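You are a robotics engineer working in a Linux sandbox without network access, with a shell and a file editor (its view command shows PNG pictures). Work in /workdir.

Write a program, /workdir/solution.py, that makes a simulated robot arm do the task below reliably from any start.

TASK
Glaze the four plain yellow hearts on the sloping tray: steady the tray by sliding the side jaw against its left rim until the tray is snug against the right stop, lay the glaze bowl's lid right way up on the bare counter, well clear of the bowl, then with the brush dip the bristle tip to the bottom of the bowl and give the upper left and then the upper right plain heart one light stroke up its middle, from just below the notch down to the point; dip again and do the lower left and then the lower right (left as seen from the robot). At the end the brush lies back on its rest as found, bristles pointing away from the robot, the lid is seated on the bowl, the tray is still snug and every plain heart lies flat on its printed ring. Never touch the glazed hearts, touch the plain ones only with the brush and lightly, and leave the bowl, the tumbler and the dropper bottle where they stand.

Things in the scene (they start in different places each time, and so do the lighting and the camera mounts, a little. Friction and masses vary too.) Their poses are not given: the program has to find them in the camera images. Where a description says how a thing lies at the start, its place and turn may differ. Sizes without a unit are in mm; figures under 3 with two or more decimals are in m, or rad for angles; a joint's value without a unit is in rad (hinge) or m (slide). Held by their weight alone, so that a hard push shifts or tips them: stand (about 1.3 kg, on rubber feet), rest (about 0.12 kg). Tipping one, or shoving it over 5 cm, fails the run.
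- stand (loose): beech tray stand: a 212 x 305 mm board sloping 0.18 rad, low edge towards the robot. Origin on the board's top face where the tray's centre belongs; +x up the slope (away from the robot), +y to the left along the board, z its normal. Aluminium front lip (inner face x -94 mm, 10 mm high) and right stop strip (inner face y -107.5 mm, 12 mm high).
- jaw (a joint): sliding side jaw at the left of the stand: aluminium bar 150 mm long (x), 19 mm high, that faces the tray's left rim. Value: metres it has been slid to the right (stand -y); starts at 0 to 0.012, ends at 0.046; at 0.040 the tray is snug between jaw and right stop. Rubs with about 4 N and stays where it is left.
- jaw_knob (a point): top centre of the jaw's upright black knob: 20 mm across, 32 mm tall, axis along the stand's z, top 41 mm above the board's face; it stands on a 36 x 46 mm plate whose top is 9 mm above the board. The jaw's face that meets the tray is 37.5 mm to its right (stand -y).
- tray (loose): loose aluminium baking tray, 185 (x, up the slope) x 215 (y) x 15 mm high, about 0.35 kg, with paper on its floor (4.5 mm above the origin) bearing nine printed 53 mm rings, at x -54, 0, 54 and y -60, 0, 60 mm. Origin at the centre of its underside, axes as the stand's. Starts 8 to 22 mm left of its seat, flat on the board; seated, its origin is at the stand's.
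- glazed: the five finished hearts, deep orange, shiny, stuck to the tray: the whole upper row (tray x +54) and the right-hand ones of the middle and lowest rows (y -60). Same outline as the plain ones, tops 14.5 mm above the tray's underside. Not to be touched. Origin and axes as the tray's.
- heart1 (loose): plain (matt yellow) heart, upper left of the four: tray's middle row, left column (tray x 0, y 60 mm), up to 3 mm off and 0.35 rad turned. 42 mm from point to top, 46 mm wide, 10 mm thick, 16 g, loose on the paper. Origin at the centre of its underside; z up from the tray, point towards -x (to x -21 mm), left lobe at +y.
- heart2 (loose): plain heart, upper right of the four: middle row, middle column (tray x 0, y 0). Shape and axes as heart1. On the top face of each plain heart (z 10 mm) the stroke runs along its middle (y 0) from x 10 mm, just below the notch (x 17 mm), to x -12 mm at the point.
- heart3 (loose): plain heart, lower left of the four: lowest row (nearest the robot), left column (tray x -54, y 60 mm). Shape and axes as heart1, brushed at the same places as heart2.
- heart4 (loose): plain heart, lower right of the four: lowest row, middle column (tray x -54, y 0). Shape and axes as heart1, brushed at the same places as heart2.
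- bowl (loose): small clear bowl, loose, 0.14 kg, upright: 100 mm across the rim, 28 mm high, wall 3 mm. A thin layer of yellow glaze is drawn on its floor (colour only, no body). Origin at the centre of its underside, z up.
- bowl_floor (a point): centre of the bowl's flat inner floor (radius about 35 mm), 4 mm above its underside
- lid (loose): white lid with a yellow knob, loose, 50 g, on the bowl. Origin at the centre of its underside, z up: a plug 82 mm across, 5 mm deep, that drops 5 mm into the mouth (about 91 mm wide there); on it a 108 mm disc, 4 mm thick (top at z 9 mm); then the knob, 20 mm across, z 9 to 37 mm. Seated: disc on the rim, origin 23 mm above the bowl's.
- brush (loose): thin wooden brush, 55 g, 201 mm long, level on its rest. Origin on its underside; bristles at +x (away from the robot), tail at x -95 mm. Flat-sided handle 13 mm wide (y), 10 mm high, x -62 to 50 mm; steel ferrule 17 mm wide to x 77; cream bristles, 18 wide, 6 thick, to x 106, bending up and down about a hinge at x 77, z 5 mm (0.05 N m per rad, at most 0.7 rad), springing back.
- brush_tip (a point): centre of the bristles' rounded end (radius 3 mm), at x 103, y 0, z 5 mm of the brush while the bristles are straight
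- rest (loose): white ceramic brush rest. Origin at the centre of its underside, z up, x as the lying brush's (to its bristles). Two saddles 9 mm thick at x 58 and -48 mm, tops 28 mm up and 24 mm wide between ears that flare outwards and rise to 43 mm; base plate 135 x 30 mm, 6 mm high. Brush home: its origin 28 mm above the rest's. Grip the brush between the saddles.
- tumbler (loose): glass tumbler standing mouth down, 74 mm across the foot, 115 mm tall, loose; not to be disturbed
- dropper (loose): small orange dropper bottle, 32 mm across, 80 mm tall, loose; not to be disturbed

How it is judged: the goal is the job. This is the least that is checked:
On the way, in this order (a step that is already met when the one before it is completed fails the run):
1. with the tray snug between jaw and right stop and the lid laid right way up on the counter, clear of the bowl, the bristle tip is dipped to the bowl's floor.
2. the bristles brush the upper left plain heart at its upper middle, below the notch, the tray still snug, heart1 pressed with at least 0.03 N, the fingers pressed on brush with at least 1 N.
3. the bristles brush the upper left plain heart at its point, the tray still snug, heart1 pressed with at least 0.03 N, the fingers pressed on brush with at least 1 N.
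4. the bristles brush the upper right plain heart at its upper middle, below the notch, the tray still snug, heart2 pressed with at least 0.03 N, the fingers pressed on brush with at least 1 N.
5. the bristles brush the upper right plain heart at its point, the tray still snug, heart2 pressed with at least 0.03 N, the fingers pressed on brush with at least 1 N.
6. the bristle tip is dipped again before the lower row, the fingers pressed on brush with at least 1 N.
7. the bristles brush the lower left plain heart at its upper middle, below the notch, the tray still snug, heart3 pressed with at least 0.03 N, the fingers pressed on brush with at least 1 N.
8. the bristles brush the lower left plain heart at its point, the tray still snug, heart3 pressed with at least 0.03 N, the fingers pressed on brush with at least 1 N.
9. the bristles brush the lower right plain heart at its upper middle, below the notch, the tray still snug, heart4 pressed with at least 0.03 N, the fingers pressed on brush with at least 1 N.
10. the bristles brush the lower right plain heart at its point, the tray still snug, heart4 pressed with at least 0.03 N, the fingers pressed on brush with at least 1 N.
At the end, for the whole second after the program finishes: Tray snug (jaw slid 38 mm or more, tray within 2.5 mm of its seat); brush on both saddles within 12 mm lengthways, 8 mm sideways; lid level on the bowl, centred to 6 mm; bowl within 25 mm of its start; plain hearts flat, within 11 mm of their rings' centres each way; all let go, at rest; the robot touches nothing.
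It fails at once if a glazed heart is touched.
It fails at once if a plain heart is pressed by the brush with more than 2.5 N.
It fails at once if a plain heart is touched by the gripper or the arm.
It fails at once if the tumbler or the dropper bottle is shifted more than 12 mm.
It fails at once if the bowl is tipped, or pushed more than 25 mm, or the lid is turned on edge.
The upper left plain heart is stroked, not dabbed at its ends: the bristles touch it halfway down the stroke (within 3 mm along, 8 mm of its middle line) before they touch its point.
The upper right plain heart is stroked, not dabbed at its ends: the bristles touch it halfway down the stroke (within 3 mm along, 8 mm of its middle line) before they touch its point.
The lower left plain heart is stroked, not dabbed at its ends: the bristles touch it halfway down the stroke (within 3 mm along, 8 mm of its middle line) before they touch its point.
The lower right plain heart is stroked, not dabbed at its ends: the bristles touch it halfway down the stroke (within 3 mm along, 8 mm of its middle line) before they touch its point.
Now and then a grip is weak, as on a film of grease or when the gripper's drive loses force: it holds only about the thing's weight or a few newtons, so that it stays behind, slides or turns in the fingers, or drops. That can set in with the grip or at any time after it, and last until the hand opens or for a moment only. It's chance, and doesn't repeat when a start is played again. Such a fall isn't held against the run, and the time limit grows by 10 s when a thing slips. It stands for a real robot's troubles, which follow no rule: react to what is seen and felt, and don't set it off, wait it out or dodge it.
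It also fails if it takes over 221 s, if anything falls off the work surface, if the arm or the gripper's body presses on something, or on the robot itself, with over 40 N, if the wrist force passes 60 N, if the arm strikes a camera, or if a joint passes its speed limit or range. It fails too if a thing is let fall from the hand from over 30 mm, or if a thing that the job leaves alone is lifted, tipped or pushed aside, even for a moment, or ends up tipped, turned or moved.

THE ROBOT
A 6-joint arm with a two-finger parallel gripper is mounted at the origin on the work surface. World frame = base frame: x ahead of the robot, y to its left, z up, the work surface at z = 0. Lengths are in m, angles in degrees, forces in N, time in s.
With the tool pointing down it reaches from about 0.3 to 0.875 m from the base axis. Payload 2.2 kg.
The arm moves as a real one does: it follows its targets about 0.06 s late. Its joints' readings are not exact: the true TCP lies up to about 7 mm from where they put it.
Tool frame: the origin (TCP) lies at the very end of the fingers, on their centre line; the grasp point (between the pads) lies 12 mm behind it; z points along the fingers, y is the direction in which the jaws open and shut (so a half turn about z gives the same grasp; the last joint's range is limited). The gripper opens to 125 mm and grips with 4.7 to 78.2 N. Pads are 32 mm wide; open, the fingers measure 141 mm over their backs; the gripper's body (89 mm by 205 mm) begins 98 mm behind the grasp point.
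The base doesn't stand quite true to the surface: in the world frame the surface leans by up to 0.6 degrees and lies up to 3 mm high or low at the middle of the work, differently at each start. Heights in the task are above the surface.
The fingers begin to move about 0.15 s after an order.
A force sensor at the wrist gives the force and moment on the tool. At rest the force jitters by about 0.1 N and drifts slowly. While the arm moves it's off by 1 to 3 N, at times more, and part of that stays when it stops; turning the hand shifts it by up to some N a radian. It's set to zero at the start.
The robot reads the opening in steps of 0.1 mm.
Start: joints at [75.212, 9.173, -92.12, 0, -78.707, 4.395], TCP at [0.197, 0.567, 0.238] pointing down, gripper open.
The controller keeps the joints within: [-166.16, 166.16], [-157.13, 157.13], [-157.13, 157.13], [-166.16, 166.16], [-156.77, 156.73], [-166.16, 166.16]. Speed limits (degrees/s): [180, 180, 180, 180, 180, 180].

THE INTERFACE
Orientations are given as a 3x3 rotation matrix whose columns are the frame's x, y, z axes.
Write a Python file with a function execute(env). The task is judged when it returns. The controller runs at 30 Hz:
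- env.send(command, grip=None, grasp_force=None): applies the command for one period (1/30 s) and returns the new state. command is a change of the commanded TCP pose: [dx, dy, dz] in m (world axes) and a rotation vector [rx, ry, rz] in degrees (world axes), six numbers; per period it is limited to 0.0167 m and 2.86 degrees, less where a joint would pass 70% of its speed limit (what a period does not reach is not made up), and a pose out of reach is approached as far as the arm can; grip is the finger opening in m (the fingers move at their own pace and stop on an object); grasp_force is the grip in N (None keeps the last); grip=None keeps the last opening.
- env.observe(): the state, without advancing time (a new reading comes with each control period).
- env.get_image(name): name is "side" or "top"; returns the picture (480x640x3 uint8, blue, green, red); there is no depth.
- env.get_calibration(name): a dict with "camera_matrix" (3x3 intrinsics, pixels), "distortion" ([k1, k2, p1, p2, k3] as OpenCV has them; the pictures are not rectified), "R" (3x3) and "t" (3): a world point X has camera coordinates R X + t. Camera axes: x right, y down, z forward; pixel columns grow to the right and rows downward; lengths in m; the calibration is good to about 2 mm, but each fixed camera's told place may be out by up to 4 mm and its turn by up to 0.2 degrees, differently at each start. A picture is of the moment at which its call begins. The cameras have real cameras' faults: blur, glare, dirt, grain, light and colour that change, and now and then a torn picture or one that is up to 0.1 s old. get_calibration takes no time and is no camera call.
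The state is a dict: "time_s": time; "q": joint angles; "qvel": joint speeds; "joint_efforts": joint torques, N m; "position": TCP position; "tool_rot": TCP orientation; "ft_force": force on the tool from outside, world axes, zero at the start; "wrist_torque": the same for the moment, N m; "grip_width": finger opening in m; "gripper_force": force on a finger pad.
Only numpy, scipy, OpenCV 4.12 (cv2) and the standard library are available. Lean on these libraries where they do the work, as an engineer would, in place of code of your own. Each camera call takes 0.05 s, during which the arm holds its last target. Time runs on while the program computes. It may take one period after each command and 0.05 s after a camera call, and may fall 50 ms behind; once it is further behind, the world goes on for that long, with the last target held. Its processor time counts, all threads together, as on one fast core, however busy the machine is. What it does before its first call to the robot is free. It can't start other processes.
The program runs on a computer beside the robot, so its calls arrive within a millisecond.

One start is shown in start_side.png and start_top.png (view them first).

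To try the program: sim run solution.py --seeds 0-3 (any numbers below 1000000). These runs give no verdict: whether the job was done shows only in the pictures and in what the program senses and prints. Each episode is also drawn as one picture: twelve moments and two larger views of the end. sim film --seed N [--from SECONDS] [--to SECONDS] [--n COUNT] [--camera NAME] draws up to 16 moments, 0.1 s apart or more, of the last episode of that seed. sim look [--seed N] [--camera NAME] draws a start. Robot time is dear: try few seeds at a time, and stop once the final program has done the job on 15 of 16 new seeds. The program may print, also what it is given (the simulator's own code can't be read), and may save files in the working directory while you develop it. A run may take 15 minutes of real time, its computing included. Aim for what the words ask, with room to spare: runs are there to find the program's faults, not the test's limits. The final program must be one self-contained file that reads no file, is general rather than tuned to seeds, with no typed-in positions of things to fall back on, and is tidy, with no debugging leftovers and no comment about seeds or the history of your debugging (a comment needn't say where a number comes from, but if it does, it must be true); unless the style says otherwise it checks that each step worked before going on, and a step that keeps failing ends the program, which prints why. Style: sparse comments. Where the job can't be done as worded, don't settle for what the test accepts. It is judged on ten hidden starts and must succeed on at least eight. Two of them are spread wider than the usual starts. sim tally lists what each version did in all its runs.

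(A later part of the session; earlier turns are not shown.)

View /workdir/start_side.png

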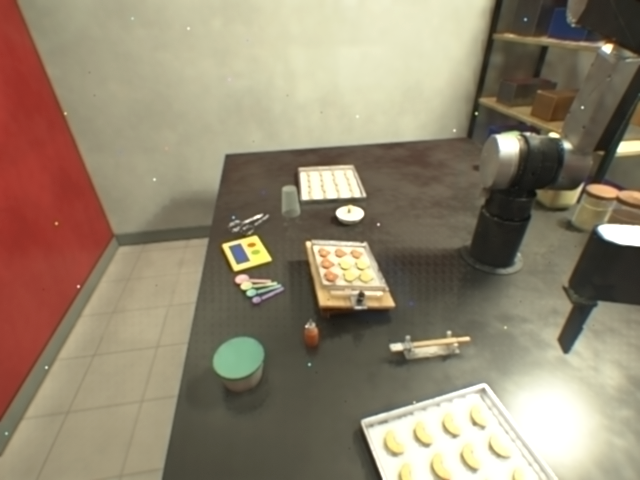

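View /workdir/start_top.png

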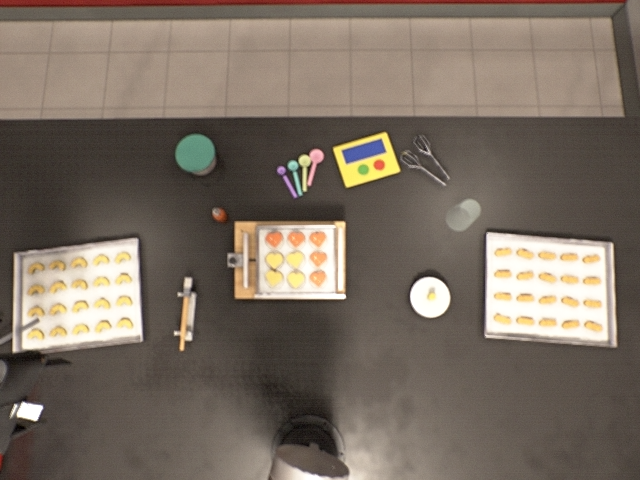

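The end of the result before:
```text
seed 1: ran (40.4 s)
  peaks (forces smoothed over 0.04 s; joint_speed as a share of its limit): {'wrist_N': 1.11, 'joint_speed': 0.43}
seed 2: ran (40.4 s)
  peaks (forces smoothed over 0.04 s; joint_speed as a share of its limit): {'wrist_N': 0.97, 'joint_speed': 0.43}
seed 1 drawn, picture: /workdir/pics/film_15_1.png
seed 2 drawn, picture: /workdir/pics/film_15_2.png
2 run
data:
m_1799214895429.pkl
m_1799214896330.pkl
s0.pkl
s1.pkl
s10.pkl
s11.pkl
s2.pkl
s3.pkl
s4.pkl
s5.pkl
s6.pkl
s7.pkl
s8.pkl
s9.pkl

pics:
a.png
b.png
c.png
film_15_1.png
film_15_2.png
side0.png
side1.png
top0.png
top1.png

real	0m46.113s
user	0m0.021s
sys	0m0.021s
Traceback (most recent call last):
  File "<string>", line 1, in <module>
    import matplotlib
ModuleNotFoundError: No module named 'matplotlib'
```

```bash
cd /workdir; cat > plot.py <<'E'
import numpy as np,cv2
def plot(fn,t,rows,W=1800,H=190):
    out=[]
    for name,Y in rows:
        Y=np.asarray(Y,float).reshape(len(t),-1); im=np.full((H,W,3),255,np.uint8)
        lo,hi=np.nanmin(Y),np.nanmax(Y); hi+=1e-9
        X=(t-t[0])/(t[-1]-t[0])*(W-70)+65
        st=max(1,int((t[-1]-t[0])/40))
        for k in range(int(t[0])+1,int(t[-1])+1,st):
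            x=int((k-t[0])/(t[-1]-t[0])*(W-70)+65);cv2.line(im,(x,0),(x,H),(225,225,225));cv2.putText(im,str(k),(x,H-2),0,.35,(0,0,0))
        for v in np.linspace(lo,hi,5):
            y=int(H-12-(v-lo)/(hi-lo)*(H-24));cv2.line(im,(60,y),(W,y),(225,225,225));cv2.putText(im,'%.3f'%v,(0,y+4),0,.4,(0,0,0))
        for j in range(Y.shape[1]):
            cv2.polylines(im,[np.c_[X,H-12-(Y[:,j]-lo)/(hi-lo)*(H-24)].astype(np.int32)],False,[(0,0,220),(0,160,0),(220,0,0),(0,160,200),(160,0,160),(0,0,0)][j],1,cv2.LINE_AA)
        cv2.putText(im,name,(80,14),0,.5,(0,0,0));out.append(im)
    cv2.imwrite(fn,np.vstack(out))
E
cat > a.py <<'E'
import pickle,glob,numpy as np,cv2
from plot import plot
from scipy.spatial.transform import Rotation as Ro
rows=[];ims=[]
for f in sorted(glob.glob('data/m_*')):
    L,I=pickle.load(open(f,'rb'));g=lambda k:np.array([s[k] for s in L])
    t=g('time_s')
    rows+=[('err mm',np.clip((g('position')-g('cp'))*1e3,-12,12)),('rot err',np.clip([Ro.from_matrix(s['tool_rot']@s['cR'].T).as_rotvec(degrees=True) for s in L],-1.5,1.5)),('F',g('ft_force')),('T',g('wrist_torque'))]
    ims.append(np.hstack([np.vstack([i[1][0][100:420,100:540],i[2][0][80:400,160:600]]) for i in I]))
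    print(g('q')[[0,140,1000,1100,1190]].round(1))
plot('pics/a.png',t,rows);cv2.imwrite('pics/b.png',np.vstack(ims))
E
python3 a.py
```

View /workdir/pics/a.png

View /workdir/pics/b.png

```text
Traceback (most recent call last):
  File "/workdir/a.py", line 10, in <module>
    print(g('q')[[0,140,1000,1100,1190]].round(1))
          ~~~~~~^^^^^^^^^^^^^^^^^^^^^^^^
IndexError: index 1190 is out of bounds for axis 0 with size 1137
```

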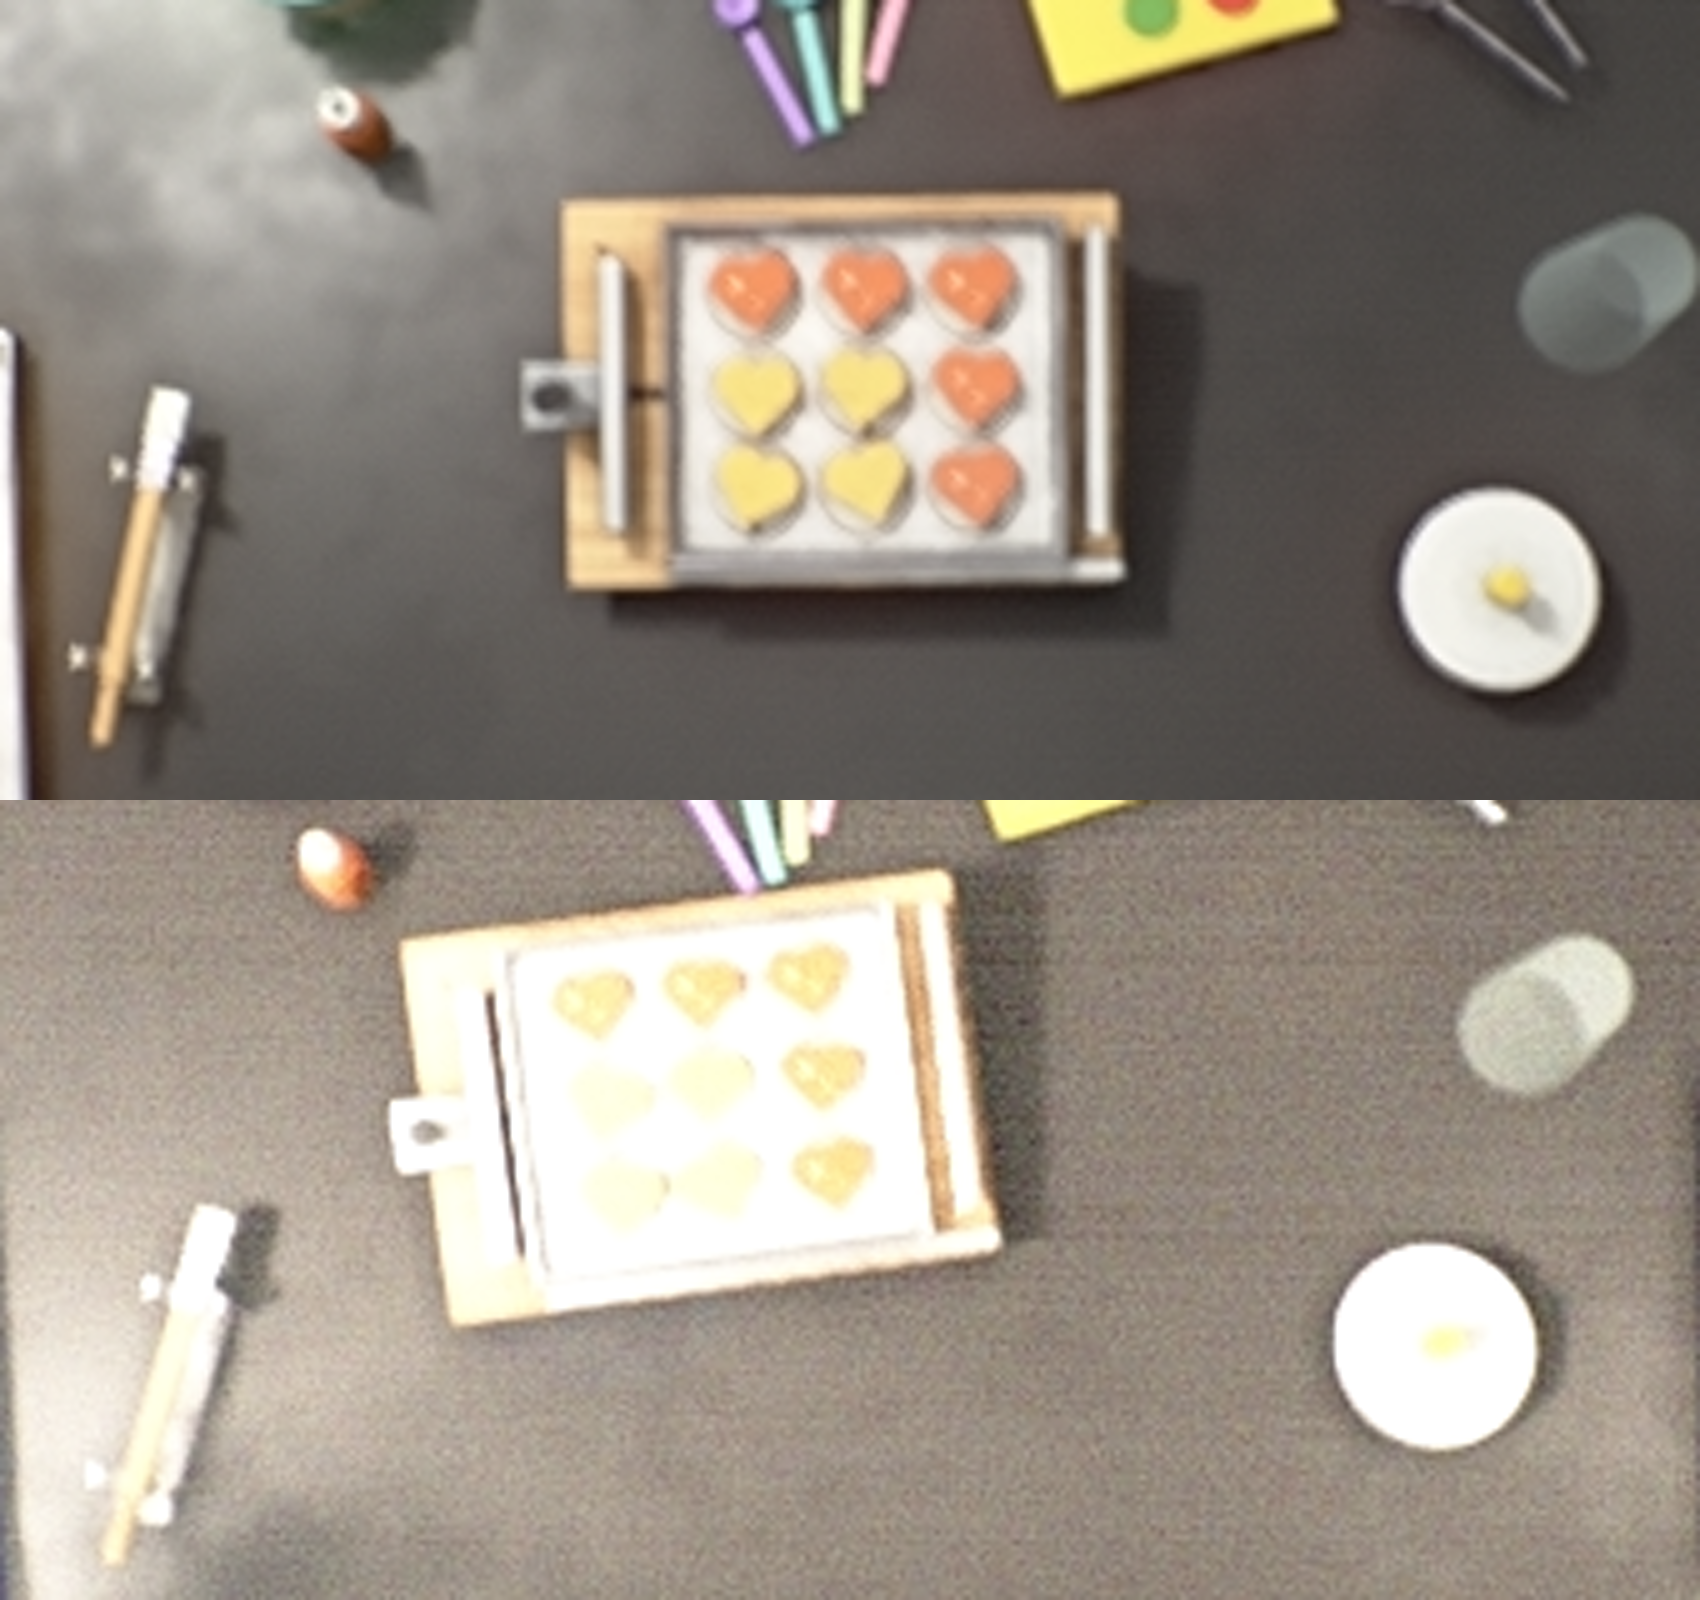

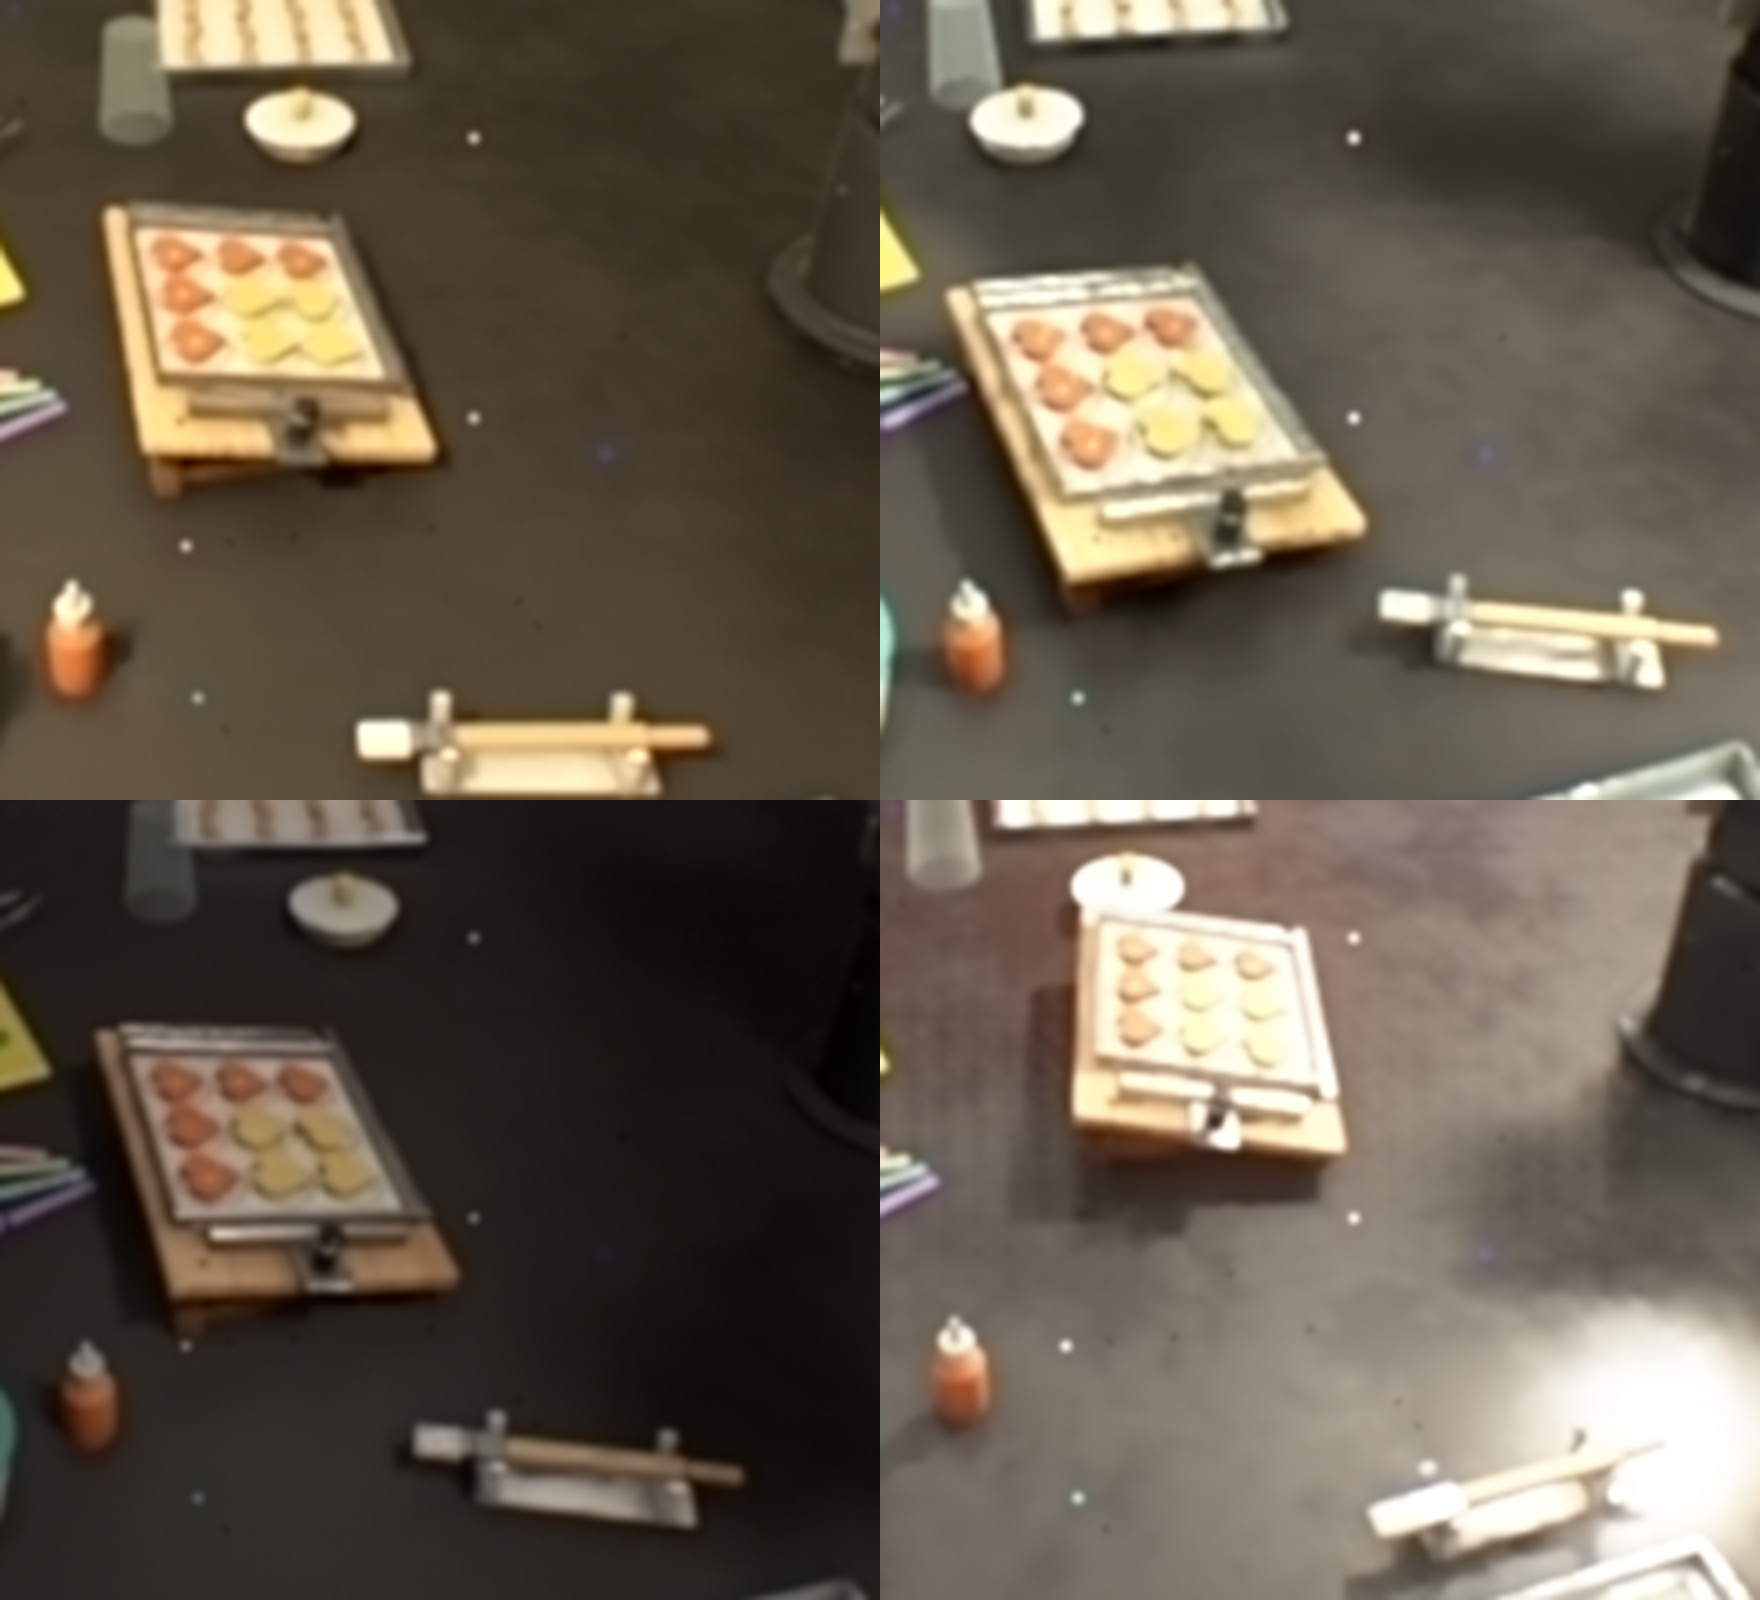

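```bash
cd /workdir; sed -i 's/\[0,140,1000,1100,1190\]/[i[0]-1 for i in I]/' a.py; python3 a.py
```

View /workdir/pics/a.png

View /workdir/pics/b.png

```text
[[  13.   -11.5 -115.7   -0.3  -74.9   13. ]
 [  62.5  -18.5 -139.6  -43.2  -49.5   88.7]
 [ -26.7    7.9 -103.2   -4.2  -77.   -25.4]
 [   8.6  -23.3 -135.8   -0.2  -66.6    8.6]]
[[ 1.220e+01 -1.050e+01 -1.158e+02 -1.000e-01 -7.470e+01  1.230e+01]
 [ 6.180e+01 -1.840e+01 -1.401e+02 -4.240e+01 -4.870e+01  8.790e+01]
 [-2.690e+01  9.300e+00 -1.029e+02 -4.700e+00 -7.670e+01 -2.550e+01]
 [ 7.700e+00 -2.170e+01 -1.357e+02 -2.000e-01 -6.600e+01  7.700e+00]]
```

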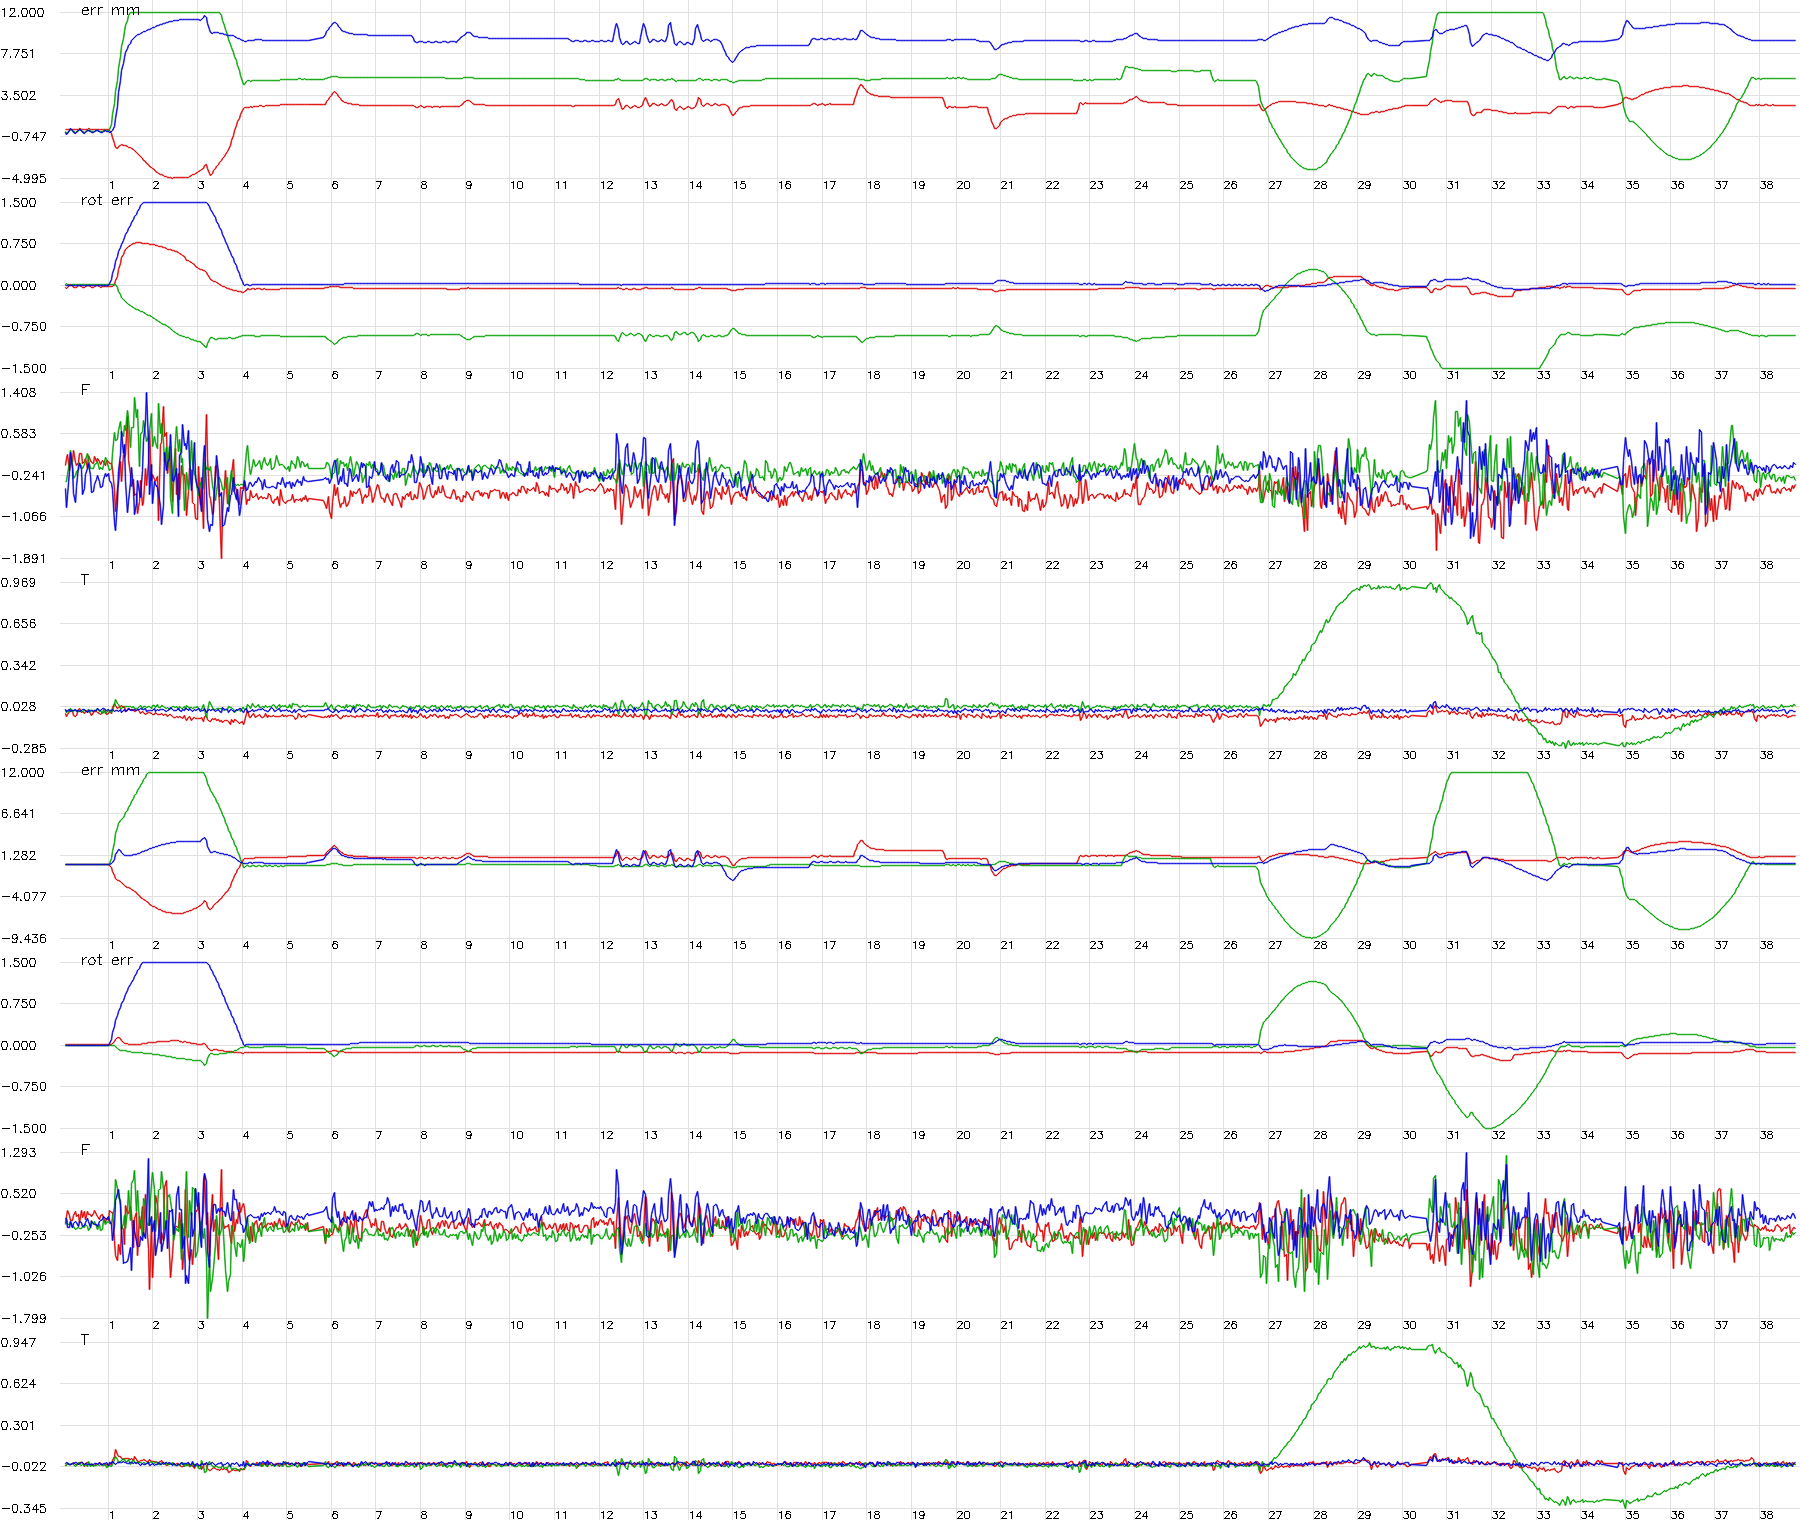

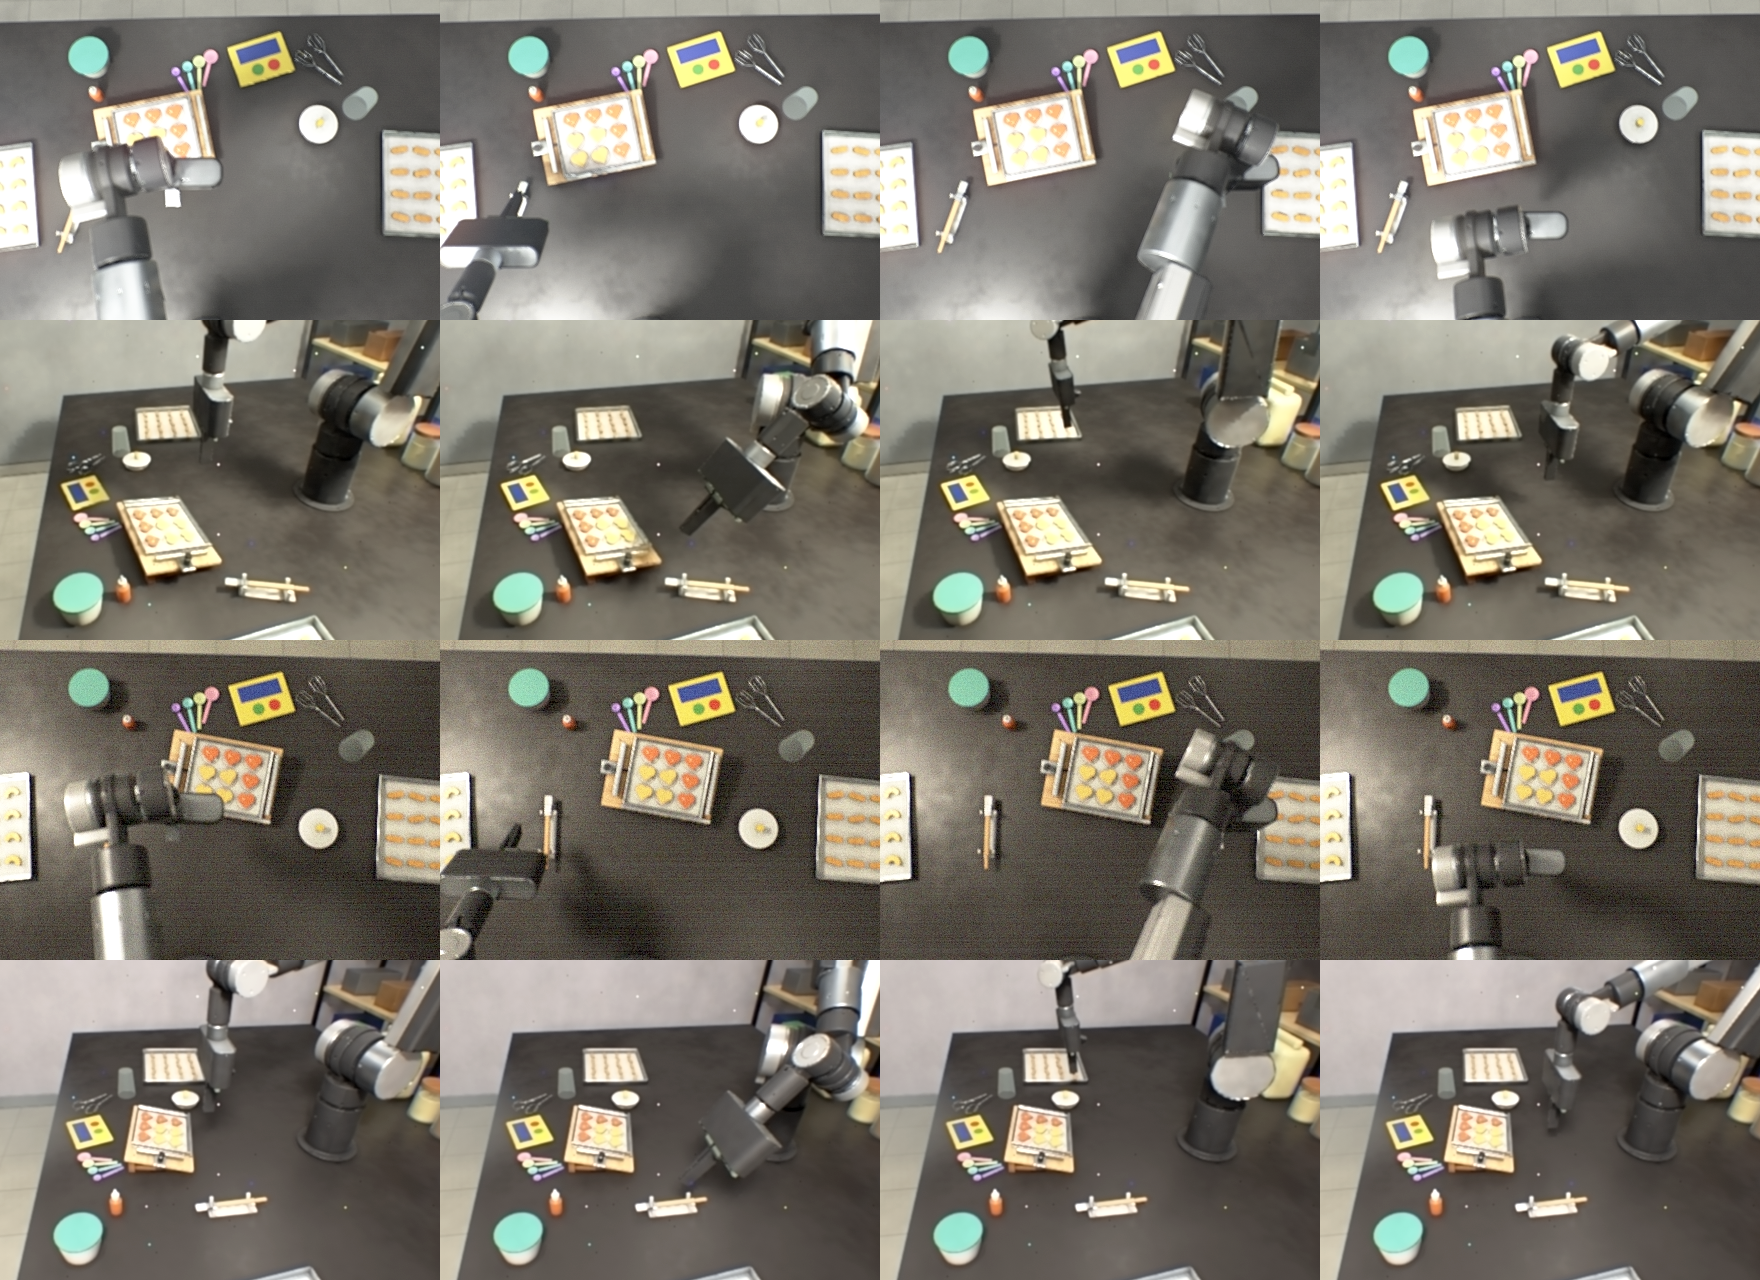

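```bash
cd /workdir; cat > vis0.py <<'E'
import pickle,numpy as np,cv2
from scipy.spatial.transform import Rotation as Ro
from scipy.optimize import least_squares
np.set_printoptions(precision=2,suppress=True,linewidth=170)
class Cam:
    def __init__(s,c): s.K,s.d,s.R,s.t=c['camera_matrix'],c['distortion'],c['R'],c['t']
    def proj(s,P):
        X=P@s.R.T+s.t; x,y=X[...,0]/X[...,2],X[...,1]/X[...,2]; k1,k2,p1,p2,k3=s.d; r=x*x+y*y; g=1+r*(k1+r*(k2+r*k3))
        return np.stack([(x*g+2*p1*x*y+p2*(r+2*x*x))*s.K[0,0]+s.K[0,2],(y*g+p1*(r+2*y*y)+2*p2*x*y)*s.K[1,1]+s.K[1,2]],-1)
def ortho(cam,im,o,R,xs,ys,z=0):
    X,Y=np.meshgrid(xs,ys,indexing='ij');P=np.stack([X,Y,X*0+z],-1)@R.T+o
    return cv2.remap(im,cam.proj(P).astype(np.float32),None,cv2.INTER_CUBIC)
def frame(a): return Ro.from_euler('ZY',[a,-.18]).as_matrix()
def chroma(im): return (im[...,2]-im[...,0])/(im.sum(-1)/3+30)
if __name__=='__main__':
  acc=[];accs=[]
  for i in range(12):
    d=pickle.load(open(f'data/s{i}.pkl','rb'));C={n:Cam(d[n+'_cal']) for n in('top','side')};I={n:np.mean(d[n],0).astype(np.float32) for n in C}
    xs=np.arange(.85,.25,-.004);ys=np.arange(.4,-.4,-.004)
    O=chroma(ortho(C['top'],I['top'],np.array([0,0,.055]),np.eye(3),xs,ys));best=(-1,)
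    G=np.array([[x,y,.0145] for x in(-.054,0,.054) for y in(-.06,0,.06)]);gl=(G[:,0]>.01)|(G[:,1]<-.01)
    for a in np.arange(-.5,.5,.04):
        T=np.zeros((45,45),np.float32)
        for g,k in zip(G@frame(a).T,gl): cv2.circle(T,(int(round(22-g[1]/.004)),int(round(22-g[0]/.004))),5,1.3 if k else 1,-1)
        m=cv2.matchTemplate(O,T,cv2.TM_CCOEFF_NORMED);_,v,_,l=cv2.minMaxLoc(m)
        if v>best[0]:best=(v,xs[l[1]+22],ys[l[0]+22],a)
    # centroids, triangulate
    _,x,y,a=best;p=np.array([x,y,.04,a])
    for it in range(4):
        U={}
        for n in C:
            u=C[n].proj(G@frame(p[3]).T+p[:3]);ch=chroma(I[n]);r=[]
            for q in u:
                for _ in range(5):
                    yy,xx=np.mgrid[int(q[1])-12:int(q[1])+13,int(q[0])-12:int(q[0])+13];m=((xx-q[0])/9.5)**2+((yy-q[1])/(9.5 if n=='top' else 5.5))**2<1
                    w=ch[yy,xx][m];w=np.clip(w-np.percentile(w,25),0,None);q=np.array([xx[m]@w,yy[m]@w])/w.sum()
                r.append(q)
            U[n]=np.array(r)
        f=lambda p:np.concatenate([(C[n].proj((G-[0,0,.003])@frame(p[3]).T+p[:3])-U[n]).ravel() for n in C])
        r=least_squares(f,p,loss='soft_l1');p=r.x
    print(i,np.round(best,2),p*[1e3,1e3,1e3,57.3],r.fun.std())
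    acc.append(ortho(C['top'],I['top'],p[:3],frame(p[3]),np.arange(.14,-.14,-.0005),np.arange(.23,-.15,-.0005),.005))
    accs.append(ortho(C['side'],I['side'],p[:3],frame(p[3]),np.arange(.14,-.14,-.0005),np.arange(.23,-.15,-.0005),.0))
  o=[np.mean(acc,0),acc[3],acc[10],acc[2],accs[3],np.mean(accs,0)]
  o=[np.clip(x,0,255).astype(np.uint8) for x in o]
  for im in o:
    for k in range(-140,240,20):
        cv2.putText(im,str(k),(int((230-k)*2)-8,12),0,.35,(0,255,0));cv2.line(im,((230-k)*2,14),((230-k)*2,24),(0,255,0))
        cv2.putText(im,str(k),(12,int((140-k)*2)+3),0,.35,(0,255,0));cv2.line(im,(0,(140-k)*2),(10,(140-k)*2),(0,255,0))
  cv2.imwrite('pics/a.png',np.vstack([np.hstack(o[k:k+2]) for k in(0,2,4)]))
E
python3 vis0.py
```

View /workdir/pics/a.png

```text
0 [ 0.79  0.48  0.05 -0.18] [477.91  46.91  53.89 -11.5 ] 0.8829173037229598
1 [0.81 0.59 0.14 0.18] [594.54 136.73  53.01  10.25] 1.0047135619744685
2 [ 0.83  0.59 -0.07 -0.14] [589.08 -72.15  44.03  -9.86] 0.8490579614149152
3 [ 0.83  0.57 -0.    0.06] [562.23  -2.86  48.12   2.13] 0.9529355350058177
4 [ 0.81  0.57  0.04 -0.14] [571.36  38.4   46.13  -9.76] 0.7518674844270651
5 [ 0.79  0.59  0.04 -0.1 ] [592.28  38.66  50.    -6.26] 0.6156196813842424
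6 [ 0.81  0.58  0.12 -0.02] [577.78 118.76  49.99  -2.56] 0.853620701735196
7 [ 0.82  0.61 -0.04 -0.06] [612.27 -43.08  49.97  -5.94] 0.663307559261135
8 [ 0.83  0.55 -0.04  0.1 ] [548.43 -34.66  49.86   5.72] 1.274216358335445
9 [0.74 0.6  0.06 0.06] [594.05  60.42  43.65   5.59] 1.0775050875652439
10 [ 0.81  0.58 -0.03 -0.14] [576.15 -31.83  46.1   -8.95] 1.0818114690713234
11 [ 0.77  0.47 -0.08 -0.18] [474.07 -85.56  45.81 -10.76] 1.0127109465633757
```

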